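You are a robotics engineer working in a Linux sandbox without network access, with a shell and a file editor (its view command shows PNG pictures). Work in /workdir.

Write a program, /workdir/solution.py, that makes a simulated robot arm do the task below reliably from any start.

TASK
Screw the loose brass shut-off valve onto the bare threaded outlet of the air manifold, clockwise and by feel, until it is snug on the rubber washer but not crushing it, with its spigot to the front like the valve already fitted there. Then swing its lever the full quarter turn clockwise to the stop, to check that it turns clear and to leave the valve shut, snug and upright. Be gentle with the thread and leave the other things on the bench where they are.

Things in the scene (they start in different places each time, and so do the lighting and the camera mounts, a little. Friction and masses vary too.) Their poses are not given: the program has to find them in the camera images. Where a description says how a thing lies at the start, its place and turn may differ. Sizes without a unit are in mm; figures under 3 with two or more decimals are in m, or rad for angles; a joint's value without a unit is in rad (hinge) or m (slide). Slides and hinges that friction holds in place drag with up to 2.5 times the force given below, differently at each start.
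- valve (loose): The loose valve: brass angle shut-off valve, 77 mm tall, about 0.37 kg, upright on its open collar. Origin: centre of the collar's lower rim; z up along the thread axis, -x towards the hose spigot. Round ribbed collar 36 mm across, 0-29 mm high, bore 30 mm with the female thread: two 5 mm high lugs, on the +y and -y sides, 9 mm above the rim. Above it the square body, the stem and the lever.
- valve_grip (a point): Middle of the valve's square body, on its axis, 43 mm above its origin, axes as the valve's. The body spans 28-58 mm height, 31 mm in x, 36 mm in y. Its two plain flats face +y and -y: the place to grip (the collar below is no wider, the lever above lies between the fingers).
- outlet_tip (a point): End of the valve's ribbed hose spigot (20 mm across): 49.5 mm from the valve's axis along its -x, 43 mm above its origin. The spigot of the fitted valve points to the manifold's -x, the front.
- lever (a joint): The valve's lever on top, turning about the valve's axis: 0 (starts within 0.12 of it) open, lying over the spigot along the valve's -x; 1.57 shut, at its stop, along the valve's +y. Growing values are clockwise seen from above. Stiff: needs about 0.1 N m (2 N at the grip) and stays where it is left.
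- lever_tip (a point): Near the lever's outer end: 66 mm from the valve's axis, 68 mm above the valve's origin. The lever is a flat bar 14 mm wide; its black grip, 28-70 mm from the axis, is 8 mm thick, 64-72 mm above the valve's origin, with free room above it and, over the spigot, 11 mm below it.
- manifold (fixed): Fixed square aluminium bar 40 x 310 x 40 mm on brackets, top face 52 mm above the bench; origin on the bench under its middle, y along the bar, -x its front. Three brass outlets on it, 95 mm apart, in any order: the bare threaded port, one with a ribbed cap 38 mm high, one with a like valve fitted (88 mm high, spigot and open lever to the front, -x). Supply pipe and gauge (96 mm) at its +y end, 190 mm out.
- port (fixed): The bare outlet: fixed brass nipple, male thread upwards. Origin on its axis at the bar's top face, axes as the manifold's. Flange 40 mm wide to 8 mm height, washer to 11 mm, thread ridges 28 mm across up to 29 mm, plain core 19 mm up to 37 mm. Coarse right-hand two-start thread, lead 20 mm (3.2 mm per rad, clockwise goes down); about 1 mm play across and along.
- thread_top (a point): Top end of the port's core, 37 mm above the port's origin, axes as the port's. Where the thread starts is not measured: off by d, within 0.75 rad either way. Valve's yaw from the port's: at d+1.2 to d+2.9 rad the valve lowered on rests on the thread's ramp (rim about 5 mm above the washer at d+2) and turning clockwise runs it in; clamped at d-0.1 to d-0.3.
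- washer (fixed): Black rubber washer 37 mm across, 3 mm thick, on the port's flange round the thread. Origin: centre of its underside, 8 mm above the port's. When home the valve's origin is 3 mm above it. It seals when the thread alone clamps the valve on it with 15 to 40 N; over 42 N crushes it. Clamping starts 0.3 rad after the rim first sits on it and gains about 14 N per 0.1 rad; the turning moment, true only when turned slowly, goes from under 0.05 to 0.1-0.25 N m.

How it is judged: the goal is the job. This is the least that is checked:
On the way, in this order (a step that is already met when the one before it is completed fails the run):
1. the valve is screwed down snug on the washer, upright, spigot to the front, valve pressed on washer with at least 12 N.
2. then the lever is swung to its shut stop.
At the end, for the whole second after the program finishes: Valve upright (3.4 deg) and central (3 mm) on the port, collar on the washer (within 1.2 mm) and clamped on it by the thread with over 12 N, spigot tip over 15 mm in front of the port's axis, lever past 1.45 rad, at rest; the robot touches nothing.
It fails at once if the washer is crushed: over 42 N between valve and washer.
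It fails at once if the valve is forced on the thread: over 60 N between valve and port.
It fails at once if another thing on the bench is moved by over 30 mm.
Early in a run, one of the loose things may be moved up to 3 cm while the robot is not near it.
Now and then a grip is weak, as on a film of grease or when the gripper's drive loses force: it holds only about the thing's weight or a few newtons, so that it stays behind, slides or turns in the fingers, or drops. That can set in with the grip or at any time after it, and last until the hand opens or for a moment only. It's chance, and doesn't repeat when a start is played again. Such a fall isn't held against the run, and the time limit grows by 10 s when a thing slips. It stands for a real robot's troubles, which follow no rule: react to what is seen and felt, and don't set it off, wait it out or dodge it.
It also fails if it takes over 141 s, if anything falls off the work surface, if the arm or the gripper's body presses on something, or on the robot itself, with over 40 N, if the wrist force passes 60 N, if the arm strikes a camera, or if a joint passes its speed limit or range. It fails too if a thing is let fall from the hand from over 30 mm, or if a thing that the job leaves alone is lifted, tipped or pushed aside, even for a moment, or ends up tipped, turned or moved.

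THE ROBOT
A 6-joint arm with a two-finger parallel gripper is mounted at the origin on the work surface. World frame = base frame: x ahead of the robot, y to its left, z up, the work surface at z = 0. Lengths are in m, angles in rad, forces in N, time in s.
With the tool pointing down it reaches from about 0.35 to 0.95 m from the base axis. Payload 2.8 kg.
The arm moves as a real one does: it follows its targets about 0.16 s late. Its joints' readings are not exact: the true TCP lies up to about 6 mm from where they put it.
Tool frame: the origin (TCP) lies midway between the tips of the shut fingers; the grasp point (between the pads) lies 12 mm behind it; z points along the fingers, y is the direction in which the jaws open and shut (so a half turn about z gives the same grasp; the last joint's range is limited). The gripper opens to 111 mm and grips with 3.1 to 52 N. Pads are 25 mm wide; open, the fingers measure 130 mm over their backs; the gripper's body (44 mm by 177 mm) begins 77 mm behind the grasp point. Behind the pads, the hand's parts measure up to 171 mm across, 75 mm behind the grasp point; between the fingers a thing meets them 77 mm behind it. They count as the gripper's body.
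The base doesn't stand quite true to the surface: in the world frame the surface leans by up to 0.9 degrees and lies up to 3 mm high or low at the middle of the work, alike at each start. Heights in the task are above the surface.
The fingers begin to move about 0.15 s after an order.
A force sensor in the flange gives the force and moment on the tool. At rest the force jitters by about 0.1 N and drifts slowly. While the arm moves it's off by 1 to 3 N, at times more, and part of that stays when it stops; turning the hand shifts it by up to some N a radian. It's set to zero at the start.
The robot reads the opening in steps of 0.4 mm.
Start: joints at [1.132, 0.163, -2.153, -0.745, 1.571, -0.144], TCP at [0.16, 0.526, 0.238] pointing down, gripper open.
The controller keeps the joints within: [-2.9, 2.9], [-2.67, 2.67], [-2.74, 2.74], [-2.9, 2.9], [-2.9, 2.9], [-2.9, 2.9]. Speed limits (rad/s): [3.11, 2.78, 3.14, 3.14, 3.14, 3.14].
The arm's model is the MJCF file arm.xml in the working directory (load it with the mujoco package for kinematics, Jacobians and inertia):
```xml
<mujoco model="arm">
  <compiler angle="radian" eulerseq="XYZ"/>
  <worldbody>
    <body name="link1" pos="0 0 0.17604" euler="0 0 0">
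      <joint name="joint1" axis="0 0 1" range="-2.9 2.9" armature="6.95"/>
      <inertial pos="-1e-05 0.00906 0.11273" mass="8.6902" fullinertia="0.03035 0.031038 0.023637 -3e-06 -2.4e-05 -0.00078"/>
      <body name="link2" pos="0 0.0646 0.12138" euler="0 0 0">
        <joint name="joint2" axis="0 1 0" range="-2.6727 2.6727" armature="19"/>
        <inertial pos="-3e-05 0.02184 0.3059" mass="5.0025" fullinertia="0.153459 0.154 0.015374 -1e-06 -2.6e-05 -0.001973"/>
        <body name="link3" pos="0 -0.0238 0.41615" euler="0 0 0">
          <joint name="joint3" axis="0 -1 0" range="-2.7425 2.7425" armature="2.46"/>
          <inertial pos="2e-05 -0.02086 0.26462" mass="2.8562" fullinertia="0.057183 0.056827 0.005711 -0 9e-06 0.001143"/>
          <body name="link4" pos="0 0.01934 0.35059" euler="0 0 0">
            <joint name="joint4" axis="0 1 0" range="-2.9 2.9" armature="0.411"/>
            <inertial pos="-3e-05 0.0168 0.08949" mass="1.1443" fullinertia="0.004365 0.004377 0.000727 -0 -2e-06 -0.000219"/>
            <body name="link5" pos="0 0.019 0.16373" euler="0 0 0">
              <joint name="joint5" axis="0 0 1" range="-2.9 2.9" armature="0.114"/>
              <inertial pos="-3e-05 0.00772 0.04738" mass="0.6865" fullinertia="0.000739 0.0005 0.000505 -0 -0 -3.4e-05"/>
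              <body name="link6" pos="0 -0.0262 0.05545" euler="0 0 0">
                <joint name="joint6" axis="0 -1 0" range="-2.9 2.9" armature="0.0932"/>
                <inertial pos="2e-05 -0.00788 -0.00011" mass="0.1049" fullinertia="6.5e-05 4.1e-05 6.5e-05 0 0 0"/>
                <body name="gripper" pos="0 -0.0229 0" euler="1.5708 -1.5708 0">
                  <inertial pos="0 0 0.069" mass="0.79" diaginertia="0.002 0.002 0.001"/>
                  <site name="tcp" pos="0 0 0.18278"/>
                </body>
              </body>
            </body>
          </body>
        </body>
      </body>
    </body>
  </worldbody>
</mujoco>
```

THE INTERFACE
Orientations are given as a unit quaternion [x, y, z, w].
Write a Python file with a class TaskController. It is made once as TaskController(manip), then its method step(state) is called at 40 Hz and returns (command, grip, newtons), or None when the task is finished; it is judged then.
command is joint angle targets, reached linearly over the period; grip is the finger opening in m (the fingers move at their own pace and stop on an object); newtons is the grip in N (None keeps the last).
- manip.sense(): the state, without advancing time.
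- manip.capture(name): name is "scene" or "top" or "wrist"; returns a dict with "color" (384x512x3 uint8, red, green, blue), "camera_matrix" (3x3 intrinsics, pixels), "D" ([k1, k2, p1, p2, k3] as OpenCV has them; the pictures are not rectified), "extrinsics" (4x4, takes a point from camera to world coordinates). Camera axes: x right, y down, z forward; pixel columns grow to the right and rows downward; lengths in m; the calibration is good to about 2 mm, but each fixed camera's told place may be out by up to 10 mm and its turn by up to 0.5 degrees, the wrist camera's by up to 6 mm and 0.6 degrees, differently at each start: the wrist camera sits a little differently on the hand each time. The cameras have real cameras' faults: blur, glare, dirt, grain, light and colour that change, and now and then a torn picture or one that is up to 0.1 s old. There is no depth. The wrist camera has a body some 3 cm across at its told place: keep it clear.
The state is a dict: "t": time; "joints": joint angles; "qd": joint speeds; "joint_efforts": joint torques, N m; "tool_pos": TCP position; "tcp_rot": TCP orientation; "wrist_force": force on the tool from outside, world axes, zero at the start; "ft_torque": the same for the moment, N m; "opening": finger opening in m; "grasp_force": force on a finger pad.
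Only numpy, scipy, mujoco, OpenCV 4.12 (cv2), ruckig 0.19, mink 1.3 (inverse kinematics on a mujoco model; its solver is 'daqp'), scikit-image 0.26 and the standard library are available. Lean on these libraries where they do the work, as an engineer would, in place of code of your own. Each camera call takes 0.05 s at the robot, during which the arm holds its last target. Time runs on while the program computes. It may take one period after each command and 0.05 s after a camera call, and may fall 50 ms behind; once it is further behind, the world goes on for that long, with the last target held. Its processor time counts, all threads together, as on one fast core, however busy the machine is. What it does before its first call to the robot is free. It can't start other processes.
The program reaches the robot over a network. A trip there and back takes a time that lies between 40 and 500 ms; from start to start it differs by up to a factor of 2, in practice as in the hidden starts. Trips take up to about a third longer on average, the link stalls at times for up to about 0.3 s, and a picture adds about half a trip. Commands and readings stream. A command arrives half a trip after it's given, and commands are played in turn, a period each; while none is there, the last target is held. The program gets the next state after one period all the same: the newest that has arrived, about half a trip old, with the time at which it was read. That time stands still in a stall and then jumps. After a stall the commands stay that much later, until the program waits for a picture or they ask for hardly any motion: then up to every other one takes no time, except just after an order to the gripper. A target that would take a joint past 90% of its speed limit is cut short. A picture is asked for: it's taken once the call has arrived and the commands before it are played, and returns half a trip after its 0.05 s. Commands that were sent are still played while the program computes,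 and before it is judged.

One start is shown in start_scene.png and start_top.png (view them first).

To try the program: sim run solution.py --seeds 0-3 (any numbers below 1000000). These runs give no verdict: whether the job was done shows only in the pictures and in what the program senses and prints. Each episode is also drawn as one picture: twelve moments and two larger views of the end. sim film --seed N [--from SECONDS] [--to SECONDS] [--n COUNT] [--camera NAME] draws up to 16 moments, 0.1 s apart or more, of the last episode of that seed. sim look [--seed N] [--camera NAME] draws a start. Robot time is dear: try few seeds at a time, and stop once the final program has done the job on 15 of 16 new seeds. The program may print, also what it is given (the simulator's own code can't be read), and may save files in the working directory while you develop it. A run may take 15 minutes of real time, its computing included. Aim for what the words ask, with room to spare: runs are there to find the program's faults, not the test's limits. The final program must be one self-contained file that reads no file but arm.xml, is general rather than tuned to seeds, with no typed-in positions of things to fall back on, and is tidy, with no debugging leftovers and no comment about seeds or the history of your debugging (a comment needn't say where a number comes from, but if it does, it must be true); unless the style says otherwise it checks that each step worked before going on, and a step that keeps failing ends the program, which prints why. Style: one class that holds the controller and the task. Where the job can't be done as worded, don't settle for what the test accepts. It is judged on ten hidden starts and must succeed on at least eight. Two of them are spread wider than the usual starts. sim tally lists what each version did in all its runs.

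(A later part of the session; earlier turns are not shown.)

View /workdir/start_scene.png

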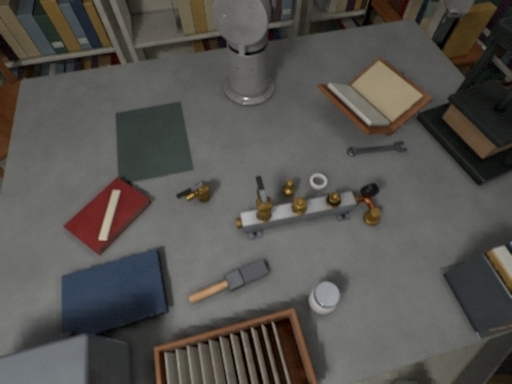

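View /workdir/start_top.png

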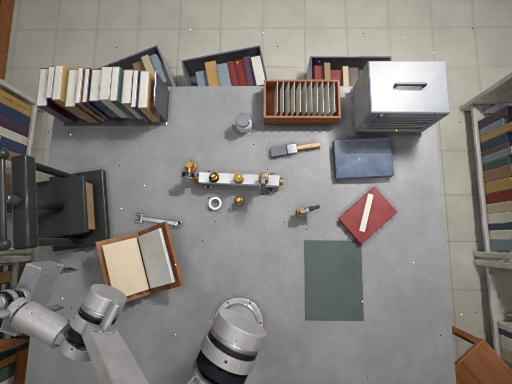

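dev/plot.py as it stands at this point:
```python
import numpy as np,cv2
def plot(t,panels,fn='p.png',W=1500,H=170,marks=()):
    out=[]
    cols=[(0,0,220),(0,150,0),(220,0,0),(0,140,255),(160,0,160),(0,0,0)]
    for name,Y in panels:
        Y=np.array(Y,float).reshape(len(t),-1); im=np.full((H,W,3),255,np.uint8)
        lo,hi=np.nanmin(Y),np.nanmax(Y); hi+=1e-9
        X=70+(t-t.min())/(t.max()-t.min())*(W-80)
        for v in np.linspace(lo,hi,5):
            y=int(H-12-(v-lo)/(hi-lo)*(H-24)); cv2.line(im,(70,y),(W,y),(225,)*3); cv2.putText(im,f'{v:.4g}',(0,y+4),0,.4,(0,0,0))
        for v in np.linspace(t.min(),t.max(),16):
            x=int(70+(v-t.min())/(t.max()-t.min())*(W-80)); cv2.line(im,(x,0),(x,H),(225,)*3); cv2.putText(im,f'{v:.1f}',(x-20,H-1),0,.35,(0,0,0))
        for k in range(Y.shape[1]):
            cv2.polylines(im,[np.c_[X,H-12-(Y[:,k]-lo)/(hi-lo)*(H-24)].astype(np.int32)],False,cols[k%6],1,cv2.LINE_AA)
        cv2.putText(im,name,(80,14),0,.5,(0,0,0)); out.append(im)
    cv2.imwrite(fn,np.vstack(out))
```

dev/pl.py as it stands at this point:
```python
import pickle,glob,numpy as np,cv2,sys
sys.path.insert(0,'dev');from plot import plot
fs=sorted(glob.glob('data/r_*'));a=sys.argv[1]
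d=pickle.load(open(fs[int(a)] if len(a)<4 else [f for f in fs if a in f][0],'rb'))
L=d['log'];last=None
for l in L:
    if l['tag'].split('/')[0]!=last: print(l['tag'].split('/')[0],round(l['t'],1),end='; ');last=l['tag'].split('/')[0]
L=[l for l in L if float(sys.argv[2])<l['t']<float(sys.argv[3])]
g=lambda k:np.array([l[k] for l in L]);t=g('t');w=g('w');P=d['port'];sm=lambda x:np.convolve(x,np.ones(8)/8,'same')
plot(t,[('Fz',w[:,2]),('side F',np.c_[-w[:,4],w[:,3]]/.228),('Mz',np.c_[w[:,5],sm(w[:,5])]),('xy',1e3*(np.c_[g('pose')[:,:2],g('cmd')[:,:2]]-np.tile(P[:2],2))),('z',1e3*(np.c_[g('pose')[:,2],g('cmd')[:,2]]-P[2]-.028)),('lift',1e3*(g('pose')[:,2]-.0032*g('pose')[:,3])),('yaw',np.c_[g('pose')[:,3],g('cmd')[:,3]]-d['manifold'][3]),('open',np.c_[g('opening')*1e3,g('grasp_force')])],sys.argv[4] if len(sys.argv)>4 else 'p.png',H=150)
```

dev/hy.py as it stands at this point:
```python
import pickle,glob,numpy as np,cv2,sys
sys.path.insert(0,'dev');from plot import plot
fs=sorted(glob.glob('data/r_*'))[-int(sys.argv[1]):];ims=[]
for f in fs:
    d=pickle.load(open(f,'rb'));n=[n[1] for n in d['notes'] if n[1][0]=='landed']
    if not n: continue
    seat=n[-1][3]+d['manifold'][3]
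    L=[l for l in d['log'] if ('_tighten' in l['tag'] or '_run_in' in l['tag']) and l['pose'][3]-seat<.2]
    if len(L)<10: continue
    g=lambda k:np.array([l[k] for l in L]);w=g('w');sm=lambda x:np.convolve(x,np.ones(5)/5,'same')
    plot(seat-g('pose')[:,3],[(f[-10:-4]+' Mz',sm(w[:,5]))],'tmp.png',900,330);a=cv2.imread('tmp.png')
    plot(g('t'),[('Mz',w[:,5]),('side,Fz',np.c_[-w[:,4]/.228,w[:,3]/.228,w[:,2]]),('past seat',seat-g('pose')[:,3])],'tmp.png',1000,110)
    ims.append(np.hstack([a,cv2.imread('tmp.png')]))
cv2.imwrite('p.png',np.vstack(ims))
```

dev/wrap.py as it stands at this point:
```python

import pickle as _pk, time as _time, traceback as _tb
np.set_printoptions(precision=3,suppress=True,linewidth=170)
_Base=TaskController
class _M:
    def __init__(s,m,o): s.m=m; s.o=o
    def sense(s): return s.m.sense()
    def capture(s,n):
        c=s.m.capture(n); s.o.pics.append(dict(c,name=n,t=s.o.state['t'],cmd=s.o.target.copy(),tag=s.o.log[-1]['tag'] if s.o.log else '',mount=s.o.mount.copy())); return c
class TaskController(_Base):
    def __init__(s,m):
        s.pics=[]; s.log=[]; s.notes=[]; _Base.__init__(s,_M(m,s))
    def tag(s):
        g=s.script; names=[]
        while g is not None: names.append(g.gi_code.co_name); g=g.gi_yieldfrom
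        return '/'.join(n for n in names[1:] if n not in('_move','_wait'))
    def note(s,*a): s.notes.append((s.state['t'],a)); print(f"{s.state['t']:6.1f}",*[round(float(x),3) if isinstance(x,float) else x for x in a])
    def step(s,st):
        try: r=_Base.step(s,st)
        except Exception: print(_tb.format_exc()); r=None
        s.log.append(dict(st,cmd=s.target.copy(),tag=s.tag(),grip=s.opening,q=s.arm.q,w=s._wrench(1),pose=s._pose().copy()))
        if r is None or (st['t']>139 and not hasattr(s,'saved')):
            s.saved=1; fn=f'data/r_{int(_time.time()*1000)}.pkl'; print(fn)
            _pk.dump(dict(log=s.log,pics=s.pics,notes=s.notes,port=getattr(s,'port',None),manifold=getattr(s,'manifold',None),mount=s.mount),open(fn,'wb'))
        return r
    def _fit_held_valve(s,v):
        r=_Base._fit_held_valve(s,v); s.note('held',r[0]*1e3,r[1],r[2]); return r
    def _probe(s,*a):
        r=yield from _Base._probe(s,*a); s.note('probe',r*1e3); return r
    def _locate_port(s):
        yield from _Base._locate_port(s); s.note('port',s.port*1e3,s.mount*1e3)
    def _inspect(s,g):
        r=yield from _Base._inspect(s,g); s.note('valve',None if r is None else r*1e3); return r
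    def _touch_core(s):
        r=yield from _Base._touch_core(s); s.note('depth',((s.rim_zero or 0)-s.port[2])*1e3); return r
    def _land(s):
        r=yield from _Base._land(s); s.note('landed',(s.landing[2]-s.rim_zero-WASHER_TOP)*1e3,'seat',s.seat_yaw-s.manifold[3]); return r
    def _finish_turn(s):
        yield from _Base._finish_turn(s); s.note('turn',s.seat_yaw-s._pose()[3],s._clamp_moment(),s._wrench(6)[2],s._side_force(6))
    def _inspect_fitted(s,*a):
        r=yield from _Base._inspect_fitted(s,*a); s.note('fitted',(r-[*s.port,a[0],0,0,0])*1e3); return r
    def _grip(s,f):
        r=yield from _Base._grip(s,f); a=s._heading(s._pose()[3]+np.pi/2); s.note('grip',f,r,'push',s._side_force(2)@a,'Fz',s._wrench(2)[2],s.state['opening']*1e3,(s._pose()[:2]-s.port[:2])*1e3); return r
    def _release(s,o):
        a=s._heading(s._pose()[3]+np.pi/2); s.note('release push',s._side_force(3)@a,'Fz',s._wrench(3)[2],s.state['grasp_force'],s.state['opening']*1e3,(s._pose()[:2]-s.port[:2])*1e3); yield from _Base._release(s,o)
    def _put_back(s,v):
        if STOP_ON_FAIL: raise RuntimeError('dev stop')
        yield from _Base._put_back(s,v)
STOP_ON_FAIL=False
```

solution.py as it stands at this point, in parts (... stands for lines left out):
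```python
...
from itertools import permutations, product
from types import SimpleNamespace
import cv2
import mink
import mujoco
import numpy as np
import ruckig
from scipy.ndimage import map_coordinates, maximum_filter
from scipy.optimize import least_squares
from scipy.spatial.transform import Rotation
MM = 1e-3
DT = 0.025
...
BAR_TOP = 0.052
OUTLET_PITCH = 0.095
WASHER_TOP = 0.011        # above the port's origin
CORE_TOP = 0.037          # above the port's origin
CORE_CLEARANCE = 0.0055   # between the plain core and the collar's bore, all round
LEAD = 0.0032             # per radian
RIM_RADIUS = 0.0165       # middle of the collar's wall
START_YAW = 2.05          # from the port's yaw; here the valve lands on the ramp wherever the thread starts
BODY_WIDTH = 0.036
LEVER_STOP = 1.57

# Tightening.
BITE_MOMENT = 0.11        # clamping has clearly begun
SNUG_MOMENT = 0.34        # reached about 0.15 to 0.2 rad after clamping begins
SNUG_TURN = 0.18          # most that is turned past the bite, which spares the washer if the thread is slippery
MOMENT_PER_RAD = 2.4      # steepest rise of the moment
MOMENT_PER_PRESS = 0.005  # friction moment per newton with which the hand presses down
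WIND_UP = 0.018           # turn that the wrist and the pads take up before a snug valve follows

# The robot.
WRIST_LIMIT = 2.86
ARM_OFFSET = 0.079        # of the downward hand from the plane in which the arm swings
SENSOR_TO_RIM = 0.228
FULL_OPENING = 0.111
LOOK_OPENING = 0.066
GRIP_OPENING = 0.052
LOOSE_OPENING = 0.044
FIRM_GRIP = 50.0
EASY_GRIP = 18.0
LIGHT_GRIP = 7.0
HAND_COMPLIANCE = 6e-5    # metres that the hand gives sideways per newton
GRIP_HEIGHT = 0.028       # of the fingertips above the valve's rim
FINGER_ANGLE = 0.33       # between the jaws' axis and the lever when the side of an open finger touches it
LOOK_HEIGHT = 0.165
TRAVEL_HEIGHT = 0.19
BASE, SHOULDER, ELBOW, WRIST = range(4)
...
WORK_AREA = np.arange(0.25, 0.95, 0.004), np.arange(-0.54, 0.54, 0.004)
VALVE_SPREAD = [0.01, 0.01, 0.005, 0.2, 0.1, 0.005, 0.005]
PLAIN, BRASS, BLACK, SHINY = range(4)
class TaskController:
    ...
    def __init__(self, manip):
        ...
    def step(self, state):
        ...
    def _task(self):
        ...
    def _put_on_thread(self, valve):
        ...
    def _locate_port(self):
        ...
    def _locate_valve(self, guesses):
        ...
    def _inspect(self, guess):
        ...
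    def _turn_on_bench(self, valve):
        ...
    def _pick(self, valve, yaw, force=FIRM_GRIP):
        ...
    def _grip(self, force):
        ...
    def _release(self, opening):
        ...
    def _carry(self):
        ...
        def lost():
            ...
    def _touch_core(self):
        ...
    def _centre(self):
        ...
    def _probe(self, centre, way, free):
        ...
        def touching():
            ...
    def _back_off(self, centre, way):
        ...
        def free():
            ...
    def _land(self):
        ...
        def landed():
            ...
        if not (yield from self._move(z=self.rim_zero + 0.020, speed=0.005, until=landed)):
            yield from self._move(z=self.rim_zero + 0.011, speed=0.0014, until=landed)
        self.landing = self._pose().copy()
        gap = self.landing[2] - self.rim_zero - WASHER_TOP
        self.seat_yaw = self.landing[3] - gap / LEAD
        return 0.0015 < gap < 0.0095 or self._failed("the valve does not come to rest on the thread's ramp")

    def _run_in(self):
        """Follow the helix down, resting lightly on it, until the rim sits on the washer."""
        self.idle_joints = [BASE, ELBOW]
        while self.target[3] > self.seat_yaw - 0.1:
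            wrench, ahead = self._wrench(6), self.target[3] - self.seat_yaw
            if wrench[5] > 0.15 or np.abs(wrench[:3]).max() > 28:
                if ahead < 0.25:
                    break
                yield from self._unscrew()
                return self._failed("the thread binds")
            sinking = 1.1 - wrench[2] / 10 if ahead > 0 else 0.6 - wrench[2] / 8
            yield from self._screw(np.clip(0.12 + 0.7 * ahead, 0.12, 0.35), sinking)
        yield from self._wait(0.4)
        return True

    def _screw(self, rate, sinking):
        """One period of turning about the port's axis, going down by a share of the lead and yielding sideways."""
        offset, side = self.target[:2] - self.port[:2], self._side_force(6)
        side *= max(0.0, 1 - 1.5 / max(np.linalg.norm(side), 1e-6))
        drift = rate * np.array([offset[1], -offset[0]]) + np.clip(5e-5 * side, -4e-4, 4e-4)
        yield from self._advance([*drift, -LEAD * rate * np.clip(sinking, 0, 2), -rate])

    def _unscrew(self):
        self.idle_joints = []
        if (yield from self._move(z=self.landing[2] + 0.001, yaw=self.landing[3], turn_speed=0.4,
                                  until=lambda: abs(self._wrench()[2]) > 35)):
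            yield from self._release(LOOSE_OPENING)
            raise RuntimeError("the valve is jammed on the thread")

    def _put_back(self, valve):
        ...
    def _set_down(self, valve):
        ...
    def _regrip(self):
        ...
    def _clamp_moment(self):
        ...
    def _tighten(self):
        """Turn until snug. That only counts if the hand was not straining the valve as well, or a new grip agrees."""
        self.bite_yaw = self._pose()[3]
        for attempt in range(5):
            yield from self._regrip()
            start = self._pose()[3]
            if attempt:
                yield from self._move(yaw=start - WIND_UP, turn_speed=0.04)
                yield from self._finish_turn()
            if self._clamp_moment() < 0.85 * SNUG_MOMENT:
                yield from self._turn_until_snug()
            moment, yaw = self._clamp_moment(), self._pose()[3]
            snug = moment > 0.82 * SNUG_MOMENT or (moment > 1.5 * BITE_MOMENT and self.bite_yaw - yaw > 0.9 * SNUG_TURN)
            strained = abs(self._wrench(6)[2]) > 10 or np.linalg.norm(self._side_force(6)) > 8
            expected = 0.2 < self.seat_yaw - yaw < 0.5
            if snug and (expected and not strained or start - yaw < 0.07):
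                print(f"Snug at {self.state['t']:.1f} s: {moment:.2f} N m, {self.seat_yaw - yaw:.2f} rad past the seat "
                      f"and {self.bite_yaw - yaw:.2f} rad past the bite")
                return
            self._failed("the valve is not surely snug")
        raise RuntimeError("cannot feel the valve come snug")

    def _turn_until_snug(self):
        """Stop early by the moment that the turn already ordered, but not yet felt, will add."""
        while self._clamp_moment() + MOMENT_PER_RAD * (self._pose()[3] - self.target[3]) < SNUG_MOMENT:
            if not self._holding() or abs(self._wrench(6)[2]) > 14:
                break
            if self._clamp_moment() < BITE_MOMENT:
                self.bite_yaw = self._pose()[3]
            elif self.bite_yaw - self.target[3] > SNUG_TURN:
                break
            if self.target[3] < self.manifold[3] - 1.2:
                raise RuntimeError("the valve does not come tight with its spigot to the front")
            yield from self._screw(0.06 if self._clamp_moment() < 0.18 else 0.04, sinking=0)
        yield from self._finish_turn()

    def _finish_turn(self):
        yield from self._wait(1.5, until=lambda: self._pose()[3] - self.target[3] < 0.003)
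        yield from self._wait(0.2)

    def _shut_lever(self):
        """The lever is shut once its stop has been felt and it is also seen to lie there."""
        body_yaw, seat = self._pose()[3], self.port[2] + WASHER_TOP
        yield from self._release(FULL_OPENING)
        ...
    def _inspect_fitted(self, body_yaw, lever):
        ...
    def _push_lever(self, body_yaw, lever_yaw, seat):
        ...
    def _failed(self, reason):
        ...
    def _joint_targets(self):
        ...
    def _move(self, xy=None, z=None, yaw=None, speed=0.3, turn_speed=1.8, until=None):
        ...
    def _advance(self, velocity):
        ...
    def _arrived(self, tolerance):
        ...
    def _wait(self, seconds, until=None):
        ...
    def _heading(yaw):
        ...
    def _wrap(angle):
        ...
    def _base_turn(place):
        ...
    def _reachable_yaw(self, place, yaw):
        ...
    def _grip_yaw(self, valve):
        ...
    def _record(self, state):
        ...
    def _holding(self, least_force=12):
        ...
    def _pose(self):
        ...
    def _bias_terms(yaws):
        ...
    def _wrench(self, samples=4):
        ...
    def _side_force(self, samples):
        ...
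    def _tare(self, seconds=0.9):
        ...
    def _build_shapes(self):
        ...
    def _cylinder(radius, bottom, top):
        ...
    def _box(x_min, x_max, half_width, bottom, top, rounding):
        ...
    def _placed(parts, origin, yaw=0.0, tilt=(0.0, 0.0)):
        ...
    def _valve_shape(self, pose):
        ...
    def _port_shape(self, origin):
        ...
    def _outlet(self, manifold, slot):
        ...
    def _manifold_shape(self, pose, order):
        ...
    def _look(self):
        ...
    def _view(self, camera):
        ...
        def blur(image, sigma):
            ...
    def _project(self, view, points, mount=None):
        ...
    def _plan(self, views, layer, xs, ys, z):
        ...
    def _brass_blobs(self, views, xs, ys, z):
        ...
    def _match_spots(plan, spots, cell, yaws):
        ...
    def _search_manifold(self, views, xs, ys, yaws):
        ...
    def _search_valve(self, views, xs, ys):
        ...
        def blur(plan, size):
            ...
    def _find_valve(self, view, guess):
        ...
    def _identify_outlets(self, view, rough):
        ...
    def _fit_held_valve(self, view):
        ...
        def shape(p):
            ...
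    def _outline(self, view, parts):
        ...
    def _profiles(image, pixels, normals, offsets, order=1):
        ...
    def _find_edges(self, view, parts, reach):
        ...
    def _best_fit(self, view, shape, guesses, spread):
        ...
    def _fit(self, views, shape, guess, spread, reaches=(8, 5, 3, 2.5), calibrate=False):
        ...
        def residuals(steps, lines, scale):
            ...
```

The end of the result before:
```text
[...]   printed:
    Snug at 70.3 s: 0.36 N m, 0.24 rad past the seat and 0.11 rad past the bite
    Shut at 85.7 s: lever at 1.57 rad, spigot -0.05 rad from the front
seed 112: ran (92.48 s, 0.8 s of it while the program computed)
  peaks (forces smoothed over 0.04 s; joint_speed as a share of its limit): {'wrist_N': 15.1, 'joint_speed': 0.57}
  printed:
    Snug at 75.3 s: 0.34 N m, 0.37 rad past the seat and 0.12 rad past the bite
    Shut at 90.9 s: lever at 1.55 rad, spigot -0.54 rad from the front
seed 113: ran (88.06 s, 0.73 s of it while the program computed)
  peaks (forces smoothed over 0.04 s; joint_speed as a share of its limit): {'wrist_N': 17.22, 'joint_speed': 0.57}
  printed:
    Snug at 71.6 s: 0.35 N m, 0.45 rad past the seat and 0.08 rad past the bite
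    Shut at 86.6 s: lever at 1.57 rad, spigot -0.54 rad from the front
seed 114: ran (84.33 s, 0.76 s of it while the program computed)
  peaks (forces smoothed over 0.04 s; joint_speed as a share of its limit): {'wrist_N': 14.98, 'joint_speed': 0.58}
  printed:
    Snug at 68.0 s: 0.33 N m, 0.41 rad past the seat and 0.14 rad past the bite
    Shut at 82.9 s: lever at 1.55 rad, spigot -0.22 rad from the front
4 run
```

```bash
cd /workdir && cat > dev/x2.py <<'E'
class TaskController(TaskController):
    def _shut_lever(s):
        yield from s._regrip()
        y=s._pose()[3]; s.note('x2',y)
        yield from s._move(yaw=y-0.022,turn_speed=0.03); yield from s._wait(1.0)
        yield from s._move(yaw=y+0.30,turn_speed=0.05); yield from s._wait(1.0)
        yield from s._regrip()
        s.note('x2b',y)
        yield from s._move(yaw=y-0.01,turn_speed=0.05); yield from s._wait(1.0)
        yield from s._release(FULL_OPENING)
E
cat solution.py dev/wrap.py dev/x2.py > dev/logged2.py; sim run dev/logged2.py --seeds 110,113 | grep -E 'seed|turn|Snug|pkl|peaks'
cat > dev/hy2.py <<'E'
import pickle,glob,numpy as np,cv2,sys
sys.path.insert(0,'dev');from plot import plot
ims=[]
for f in sorted(glob.glob('data/r_*'))[-2:]:
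    d=pickle.load(open(f,'rb'));y=[n[1][1] for n in d['notes'] if n[1][0]=='x2'][0]
    L=[l for l in d['log'] if '_turn_until' in l['tag'] or (l['tag']=='_shut_lever' and l['grasp_force']>40)]
    g=lambda k:np.array([l[k] for l in L]);w=g('w');sm=lambda x:np.convolve(x,np.ones(7)/7,'same')
    plot(y-g('pose')[:,3],[(f[-10:-4]+' Mz',sm(w[:,5]))],'tmp.png',900,540);a=cv2.imread('tmp.png')
    plot(g('t'),[('Mz',w[:,5]),('side,Fz',np.c_[-w[:,4]/.228,w[:,3]/.228,w[:,2]]),('ang',y-g('pose')[:,3])],'tmp.png',1000,180)
    ims.append(np.hstack([a,cv2.imread('tmp.png')]))
cv2.imwrite('p.png',np.vstack(ims))
E
python dev/hy2.py
```

View /workdir/p.png

```text
seed 110: ran (153.89 s, 1.31 s of it while the program computed)
  peaks (forces smoothed over 0.04 s; joint_speed as a share of its limit): {'wrist_N': 31.45, 'joint_speed': 0.57}
     126.1 turn 0.348 0.334 -3.409 [-0.785 -2.105]
    Snug at 126.1 s: 0.33 N m, 0.35 rad past the seat and 0.17 rad past the bite
    data/r_1799222723407.pkl
    data/r_1799222737122.pkl
seed 113: ran (93.11 s, 0.8 s of it while the program computed)
  peaks (forces smoothed over 0.04 s; joint_speed as a share of its limit): {'wrist_N': 15.13, 'joint_speed': 0.57}
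      68.8 turn 0.437 0.366 0.457 [-4.238  3.365]
    Snug at 68.8 s: 0.37 N m, 0.44 rad past the seat and 0.13 rad past the bite
    data/r_1799222698866.pkl
seed 110 drawn, picture: /workdir/pics/film_85_110.png
seed 113 drawn, picture: /workdir/pics/film_85_113.png
```

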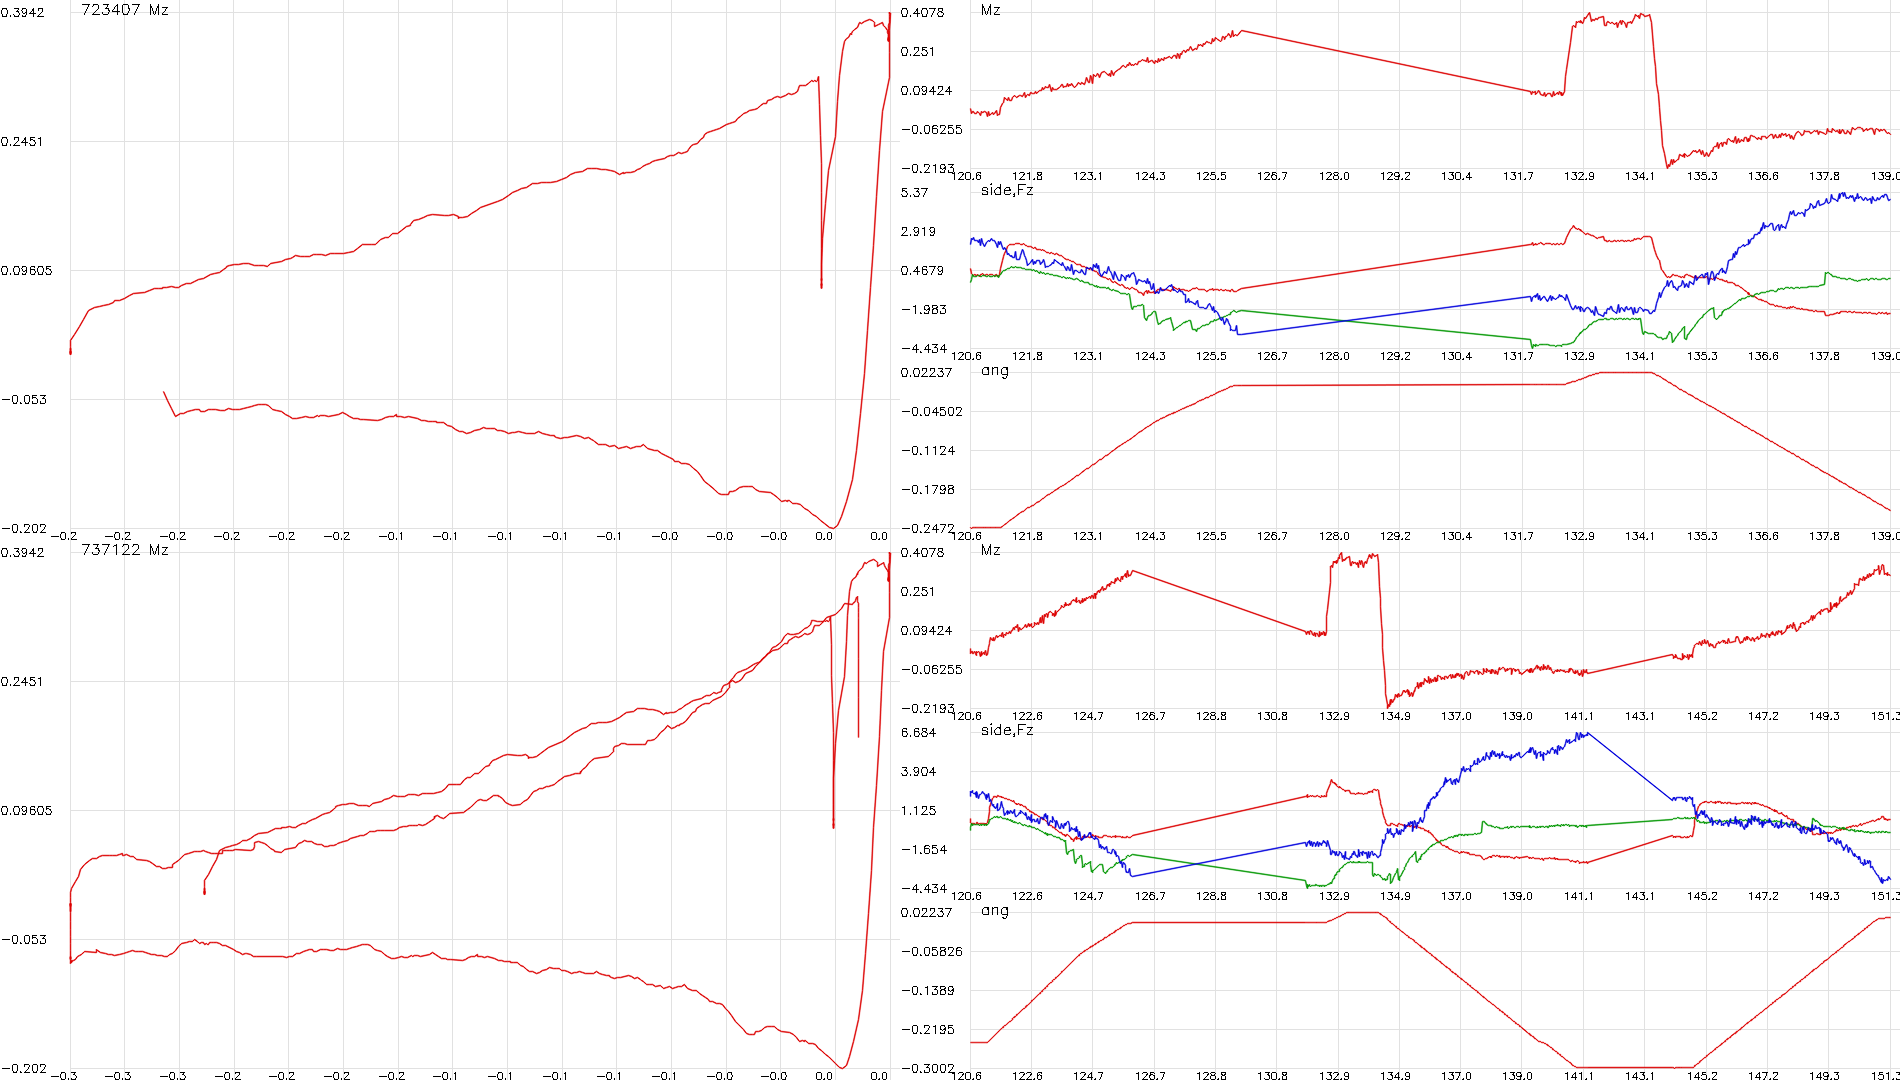

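```bash
cd /workdir && sed -i 's/\[-2:\]/[-3:-2]/' dev/hy2.py && python dev/hy2.py; python - <<'E'
import pickle,numpy as np
np.set_printoptions(precision=2,suppress=True,linewidth=170)
d=pickle.load(open('data/r_1799222737122.pkl','rb'))
for t,n in d['notes']: print(round(t,1),*[round(float(x),3) if isinstance(x,float) else x for x in n])
E
python dev/pl.py 737122 20 80 p1.png
```

View /workdir/p.png

View /workdir/p1.png

```text
13.2 port [675.48 163.62  55.53] [ 0.75 -3.7  -0.45 -1.54 -2.38 -7.21]
18.8 valve [ 524.42 -244.47    5.97 -539.65   73.61   -3.46   -0.29]
21.3 grip 50.0 True push 1.597 Fz -2.24 35.89 [-152.51 -407.93]
25.6 held 28.202 -0.059 0.413
33.9 depth 24.697
36.5 probe 3.74
39.6 probe 9.767
43.2 probe 6.344
45.3 probe 4.445
51.9 landed 7.188 seat -0.196
69.7 release push -1.023 Fz 17.923 6.966 36.26 [-150.99 -408.44]
76.2 valve [ 524.18 -244.79    7.94 -536.18   65.88   -4.23   -0.95]
79.2 grip 50.0 True push -0.579 Fz 4.244 35.89 [-151.45 -408.18]
83.6 held 28.932 -0.04 0.371
90.4 depth 26.907
93.9 probe 5.484
96.6 probe 6.824
100.2 probe 5.521
102.9 probe 6.866
111.7 landed 4.104 seat 0.768
117.3 release push -1.707 Fz 2.892 49.863 35.89 [-0.89  0.28]
120.6 grip 50.0 True push -0.193 Fz 2.033 35.89 [-0.54  0.24]
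126.1 turn 0.348 0.334 -3.409 [-0.78 -2.11]
126.1 release push -1.617 Fz -3.569 49.999 35.89 [-0.71  0.41]
128.2 release push 5.483 Fz 2.913 6.926 36.26 [-0.66  0.67]
131.8 grip 50.0 True push -3.491 Fz -1.014 35.89 [-0.67  0.93]
131.8 x2 0.414
141.3 release push 1.718 Fz 6.497 49.589 35.89 [-0.67  1.24]
144.1 grip 50.0 True push 1.053 Fz 1.553 35.89 [-0.68  1.08]
144.1 x2b 0.414
151.4 release push -0.616 Fz -3.722 49.754 35.89 [-0.75  1.  ]
 0.0; _locate_port 2.2; _locate_valve 12.5; _put_on_thread 17.9; _put_back 61.0; _locate_valve 70.3; _put_on_thread 75.6; _tighten 117.3; _shut_lever 126.1;  152.1;
```

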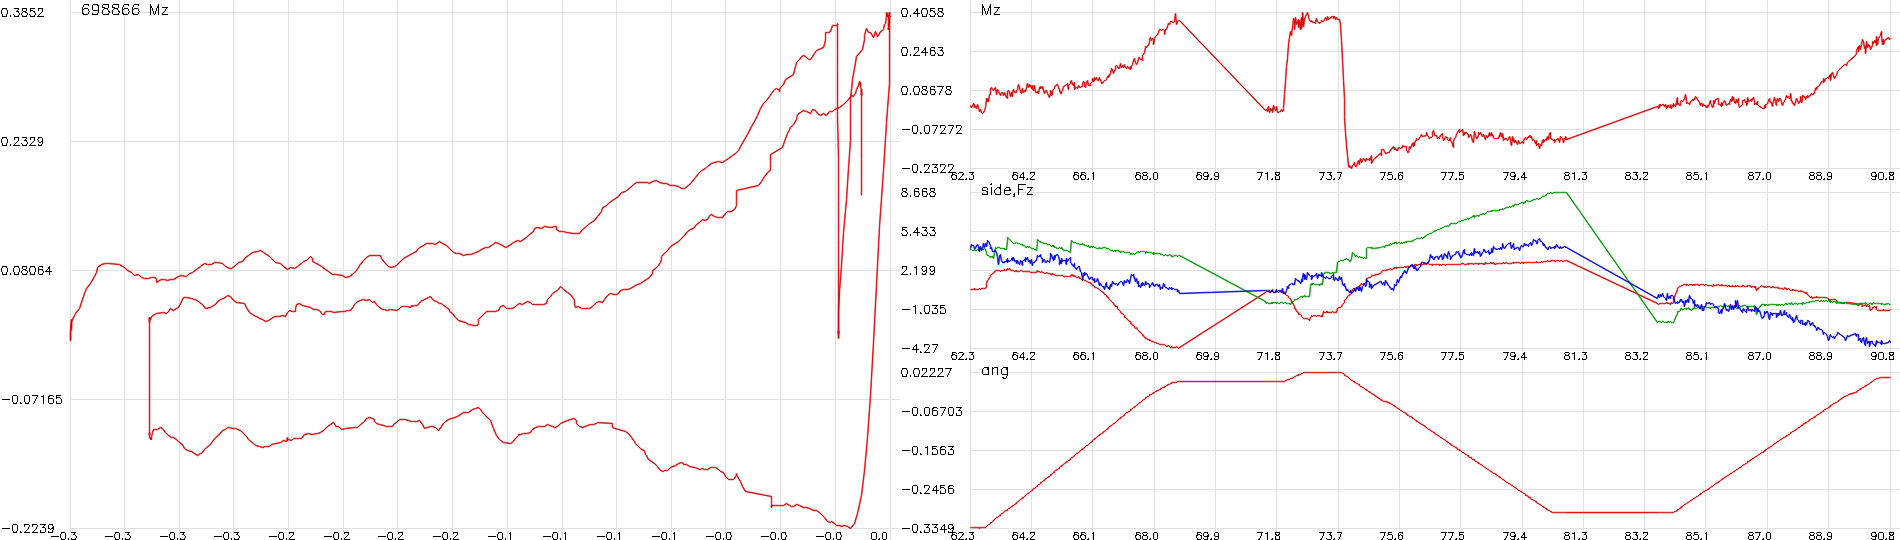

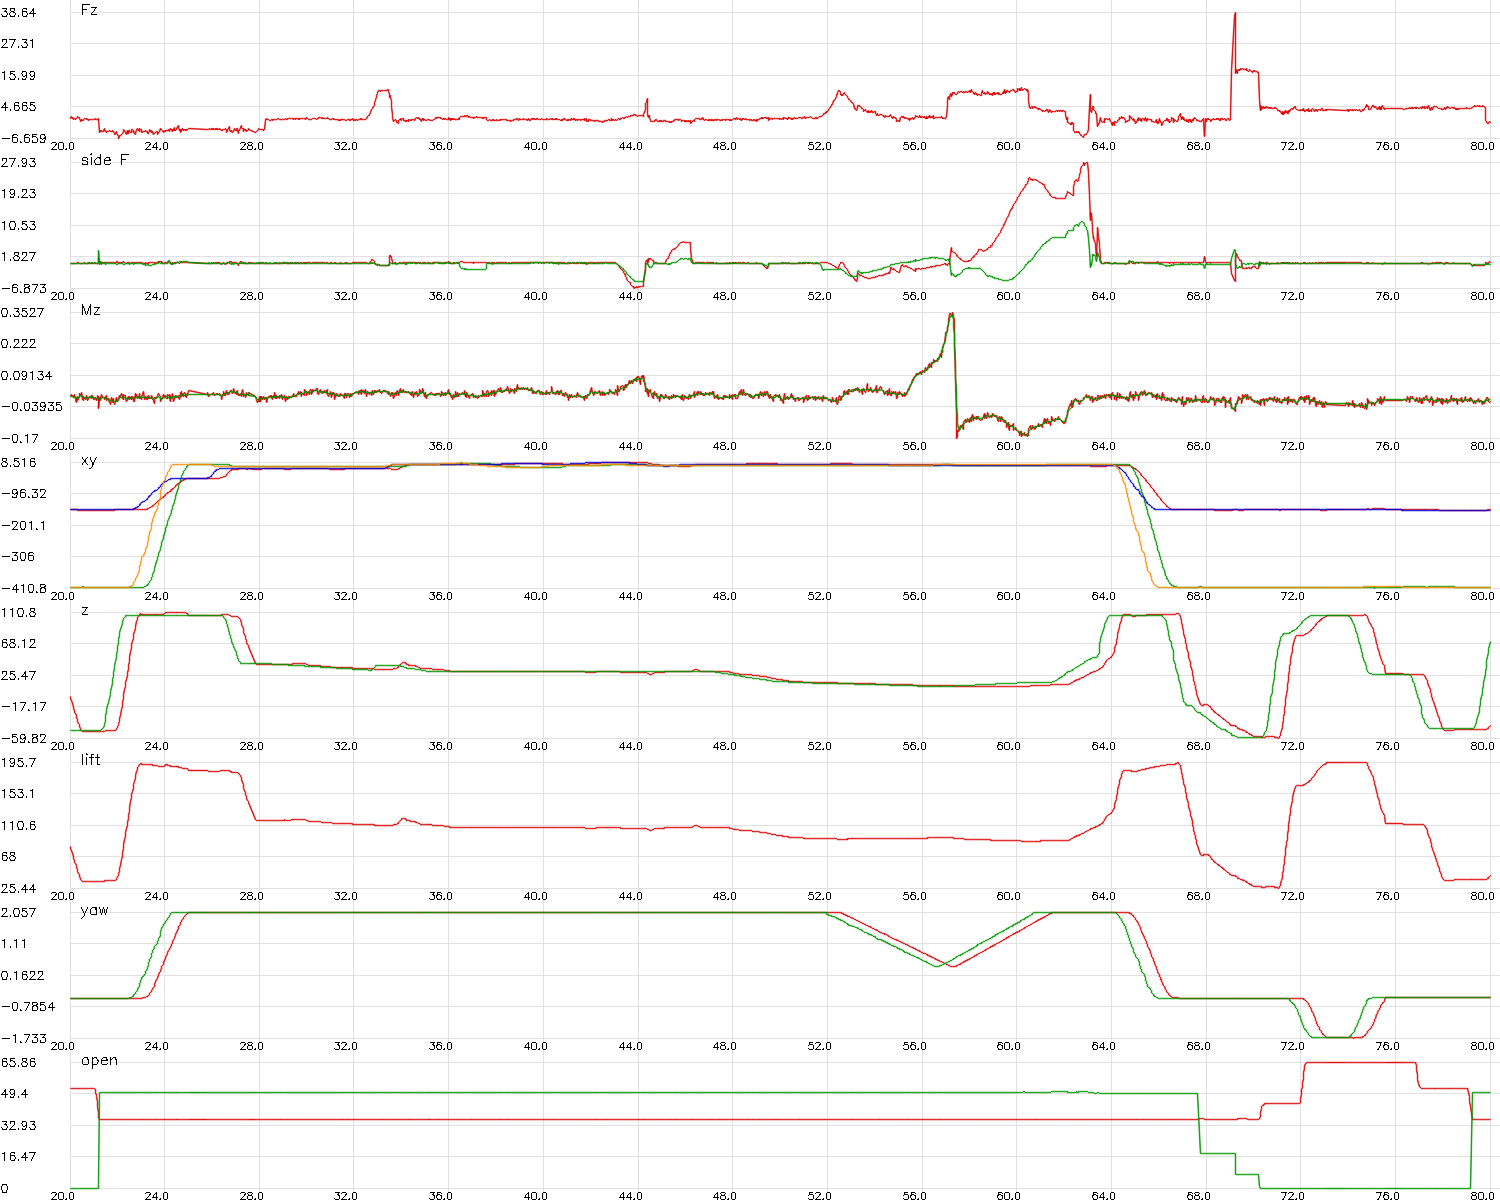

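```bash
cd /workdir && python - <<'E'
s=open('solution.py').read()
def rep(a,b):
    global s
    assert s.count(a)==1,(s.count(a),a)
    s=s.replace(a,b)
def between(a,b,new):
    global s
    i=s.index(a);j=s.index(b,i);s=s[:i]+new+s[j:]
rep('SNUG_MOMENT = 0.34        # reached about 0.15 to 0.2 rad after clamping begins','SNUG_MOMENT = 0.37        # about 25 N of clamping, going by the moments to tighten and to loosen')
rep('''# Tightening.
''','''# Tightening.
CLAMP_YAW = 0.9           # from the port's yaw; wherever the thread starts, it cannot clamp before this
UNFELT_TURN = 0.18        # most that may be ordered but not yet felt while running in past that yaw
''')
rep('EASY_GRIP = 18.0','EASY_GRIP = 14.0')
between('    def _run_in','    def _screw','''    def _run_in(self):
        """Follow the helix down, resting lightly on it, until the rim sits on the washer.

        A slip in the fingers can have spoilt the reckoning of the seat, so the turn also stays slow enough to be
        stopped by feel wherever the thread might clamp.
        """
        self.idle_joints = [BASE, ELBOW]
        while self.target[3] > self.seat_yaw - 0.1:
            wrench, ahead = self._wrench(6), self.target[3] - self.seat_yaw
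            may_clamp = self.target[3] < self.manifold[3] + CLAMP_YAW
            if wrench[5] > 0.15 or np.abs(wrench[:3]).max() > 28:
                if may_clamp or ahead < 0.25:
                    break
                yield from self._unscrew()
                return self._failed("the thread binds")
            rate = np.clip(0.12 + 0.7 * ahead, 0.12, 0.35)
            if may_clamp:
                rate = np.clip(8 * (UNFELT_TURN - self._unfelt_turn()), 0, rate)
            yield from self._screw(rate, sinking=1.1 - wrench[2] / 10 if ahead > 0 else 0.6 - wrench[2] / 8)
        yield from self._finish_turn(0.02)
        return True

''')
rep('self._move(z=self.landing[2] + 0.001, yaw=self.landing[3], turn_speed=0.4,','self._move(self.landing[:2], self.landing[2] + 0.001, self.landing[3], turn_speed=0.4,')
rep('''            yield from self._regrip()
            start = self._pose()[3]
            if attempt:
''','''            may_be_snug = attempt > 0 or self._clamp_moment() > 0.2
            yield from self._regrip()
            start = self._pose()[3]
            if may_be_snug:
''')
rep('MOMENT_PER_RAD * (self._pose()[3] - self.target[3])','MOMENT_PER_RAD * self._unfelt_turn()')
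rep('''    def _finish_turn(self):
        yield from self._wait(1.5, until=lambda: self._pose()[3] - self.target[3] < 0.003)
''','''    def _unfelt_turn(self):
        return self._pose()[3] - self.target[3]

    def _finish_turn(self, tolerance=0.003):
        yield from self._wait(1.5, until=lambda: self._unfelt_turn() < tolerance)
''')
open('solution.py','w').write(s)
w=open('dev/wrap.py').read().replace('def _finish_turn(s):\n        yield from _Base._finish_turn(s)','def _finish_turn(s,*a):\n        yield from _Base._finish_turn(s,*a)')
open('dev/wrap.py','w').write(w)
E
awk 'length>120{print FILENAME": "FNR": "length}' solution.py
cat > dev/x3.py <<'E'
class TaskController(TaskController):
    def _land(s):
        r=yield from super()._land()
        s.seat_yaw-=1.0
        return r
E
cat solution.py dev/wrap.py dev/x3.py > dev/logged3.py; sim run dev/logged3.py --seeds 4,112 | grep -vE 'probe|valve \[|port|held|drawn'; python dev/hy.py 2
```

View /workdir/p.png

```text
seed 4: ran (98.65 s, 0.9 s of it while the program computed)
  peaks (forces smoothed over 0.04 s; joint_speed as a share of its limit): {'wrist_N': 16.06, 'joint_speed': 0.57}
  printed:
      22.5 grip 50.0 True push -1.613 Fz 1.789 35.89 [ -75.388 -360.722]
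      34.4 depth 26.346
      59.8 landed 3.392 seat 0.99
      65.2 turn -0.679 0.252 12.401 [-2.1   -4.445]
      65.2 release push -2.923 Fz 12.503 49.996 35.89 [-0.57  -1.111]
      68.8 release push 11.478 Fz 9.127 6.954 36.26 [-0.459 -0.808]
      72.8 grip 50.0 True push -1.95 Fz -0.183 35.89 [-0.783 -0.167]
      74.2 turn -0.659 0.145 0.637 [-1.08 -1.78]
      77.2 turn -0.559 0.381 -2.072 [-1.493 -0.7  ]
    Retrying at 77.2 s: the valve is not surely snug
      77.2 release push -0.155 Fz -2.033 49.853 35.89 [-0.838 -0.074]
      80.2 grip 50.0 True push 0.869 Fz 0.84 35.89 [-0.778 -0.051]
      81.5 turn -0.539 0.414 0.496 [-0.441 -0.211]
    Snug at 81.5 s: 0.41 N m, -0.54 rad past the seat and 0.14 rad past the bite
      81.5 release push -0.07 Fz 0.463 49.801 35.89 [-0.784 -0.043]
      84.3 fitted [-2.102 -0.28   5.513 39.241 82.693 -3.478 -0.26 ]
      97.0 fitted [  -1.585    0.077    5.599   44.999 1599.221    2.49     0.962]
    Shut at 97.0 s: lever at 1.60 rad, spigot 0.57 rad from the front
    data/r_1799222897139.pkl
seed 112: ran (98.82 s, 0.91 s of it while the program computed)
  peaks (forces smoothed over 0.04 s; joint_speed as a share of its limit): {'wrist_N': 17.65, 'joint_speed': 0.57}
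  printed:
      22.1 grip 50.0 True push 1.507 Fz -1.817 35.89 [ -76.216 -459.751]
      34.1 depth 25.555
      58.0 landed 7.135 seat -0.18
      69.2 turn -0.596 0.336 5.079 [-13.603  -1.735]
      69.2 release push -11.07 Fz 5.148 49.99 35.89 [ 2.186 -0.74 ]
      72.1 release push 8.028 Fz -1.029 6.953 36.26 [ 1.763 -0.936]
      76.0 release push -9.097 Fz 6.691 6.993 36.26 [ 2.117 -0.496]
      80.4 grip 50.0 True push 6.272 Fz -0.991 35.89 [ 1.681 -0.847]
      81.6 turn -0.578 0.414 3.588 [-1.297  0.643]
    Snug at 81.6 s: 0.41 N m, -0.58 rad past the seat and 0.02 rad past the bite
      81.6 release push -0.701 Fz 3.696 49.853 35.89 [ 1.641 -0.883]
      84.6 fitted [-0.97   2.051  5.873 32.032 59.505 -0.425  0.363]
      97.2 fitted [  -3.456    1.974   -0.746   13.44  1545.684   -1.064   -1.132]
    Shut at 97.2 s: lever at 1.55 rad, spigot -0.59 rad from the front
    data/r_1799222899905.pkl
2 run
```

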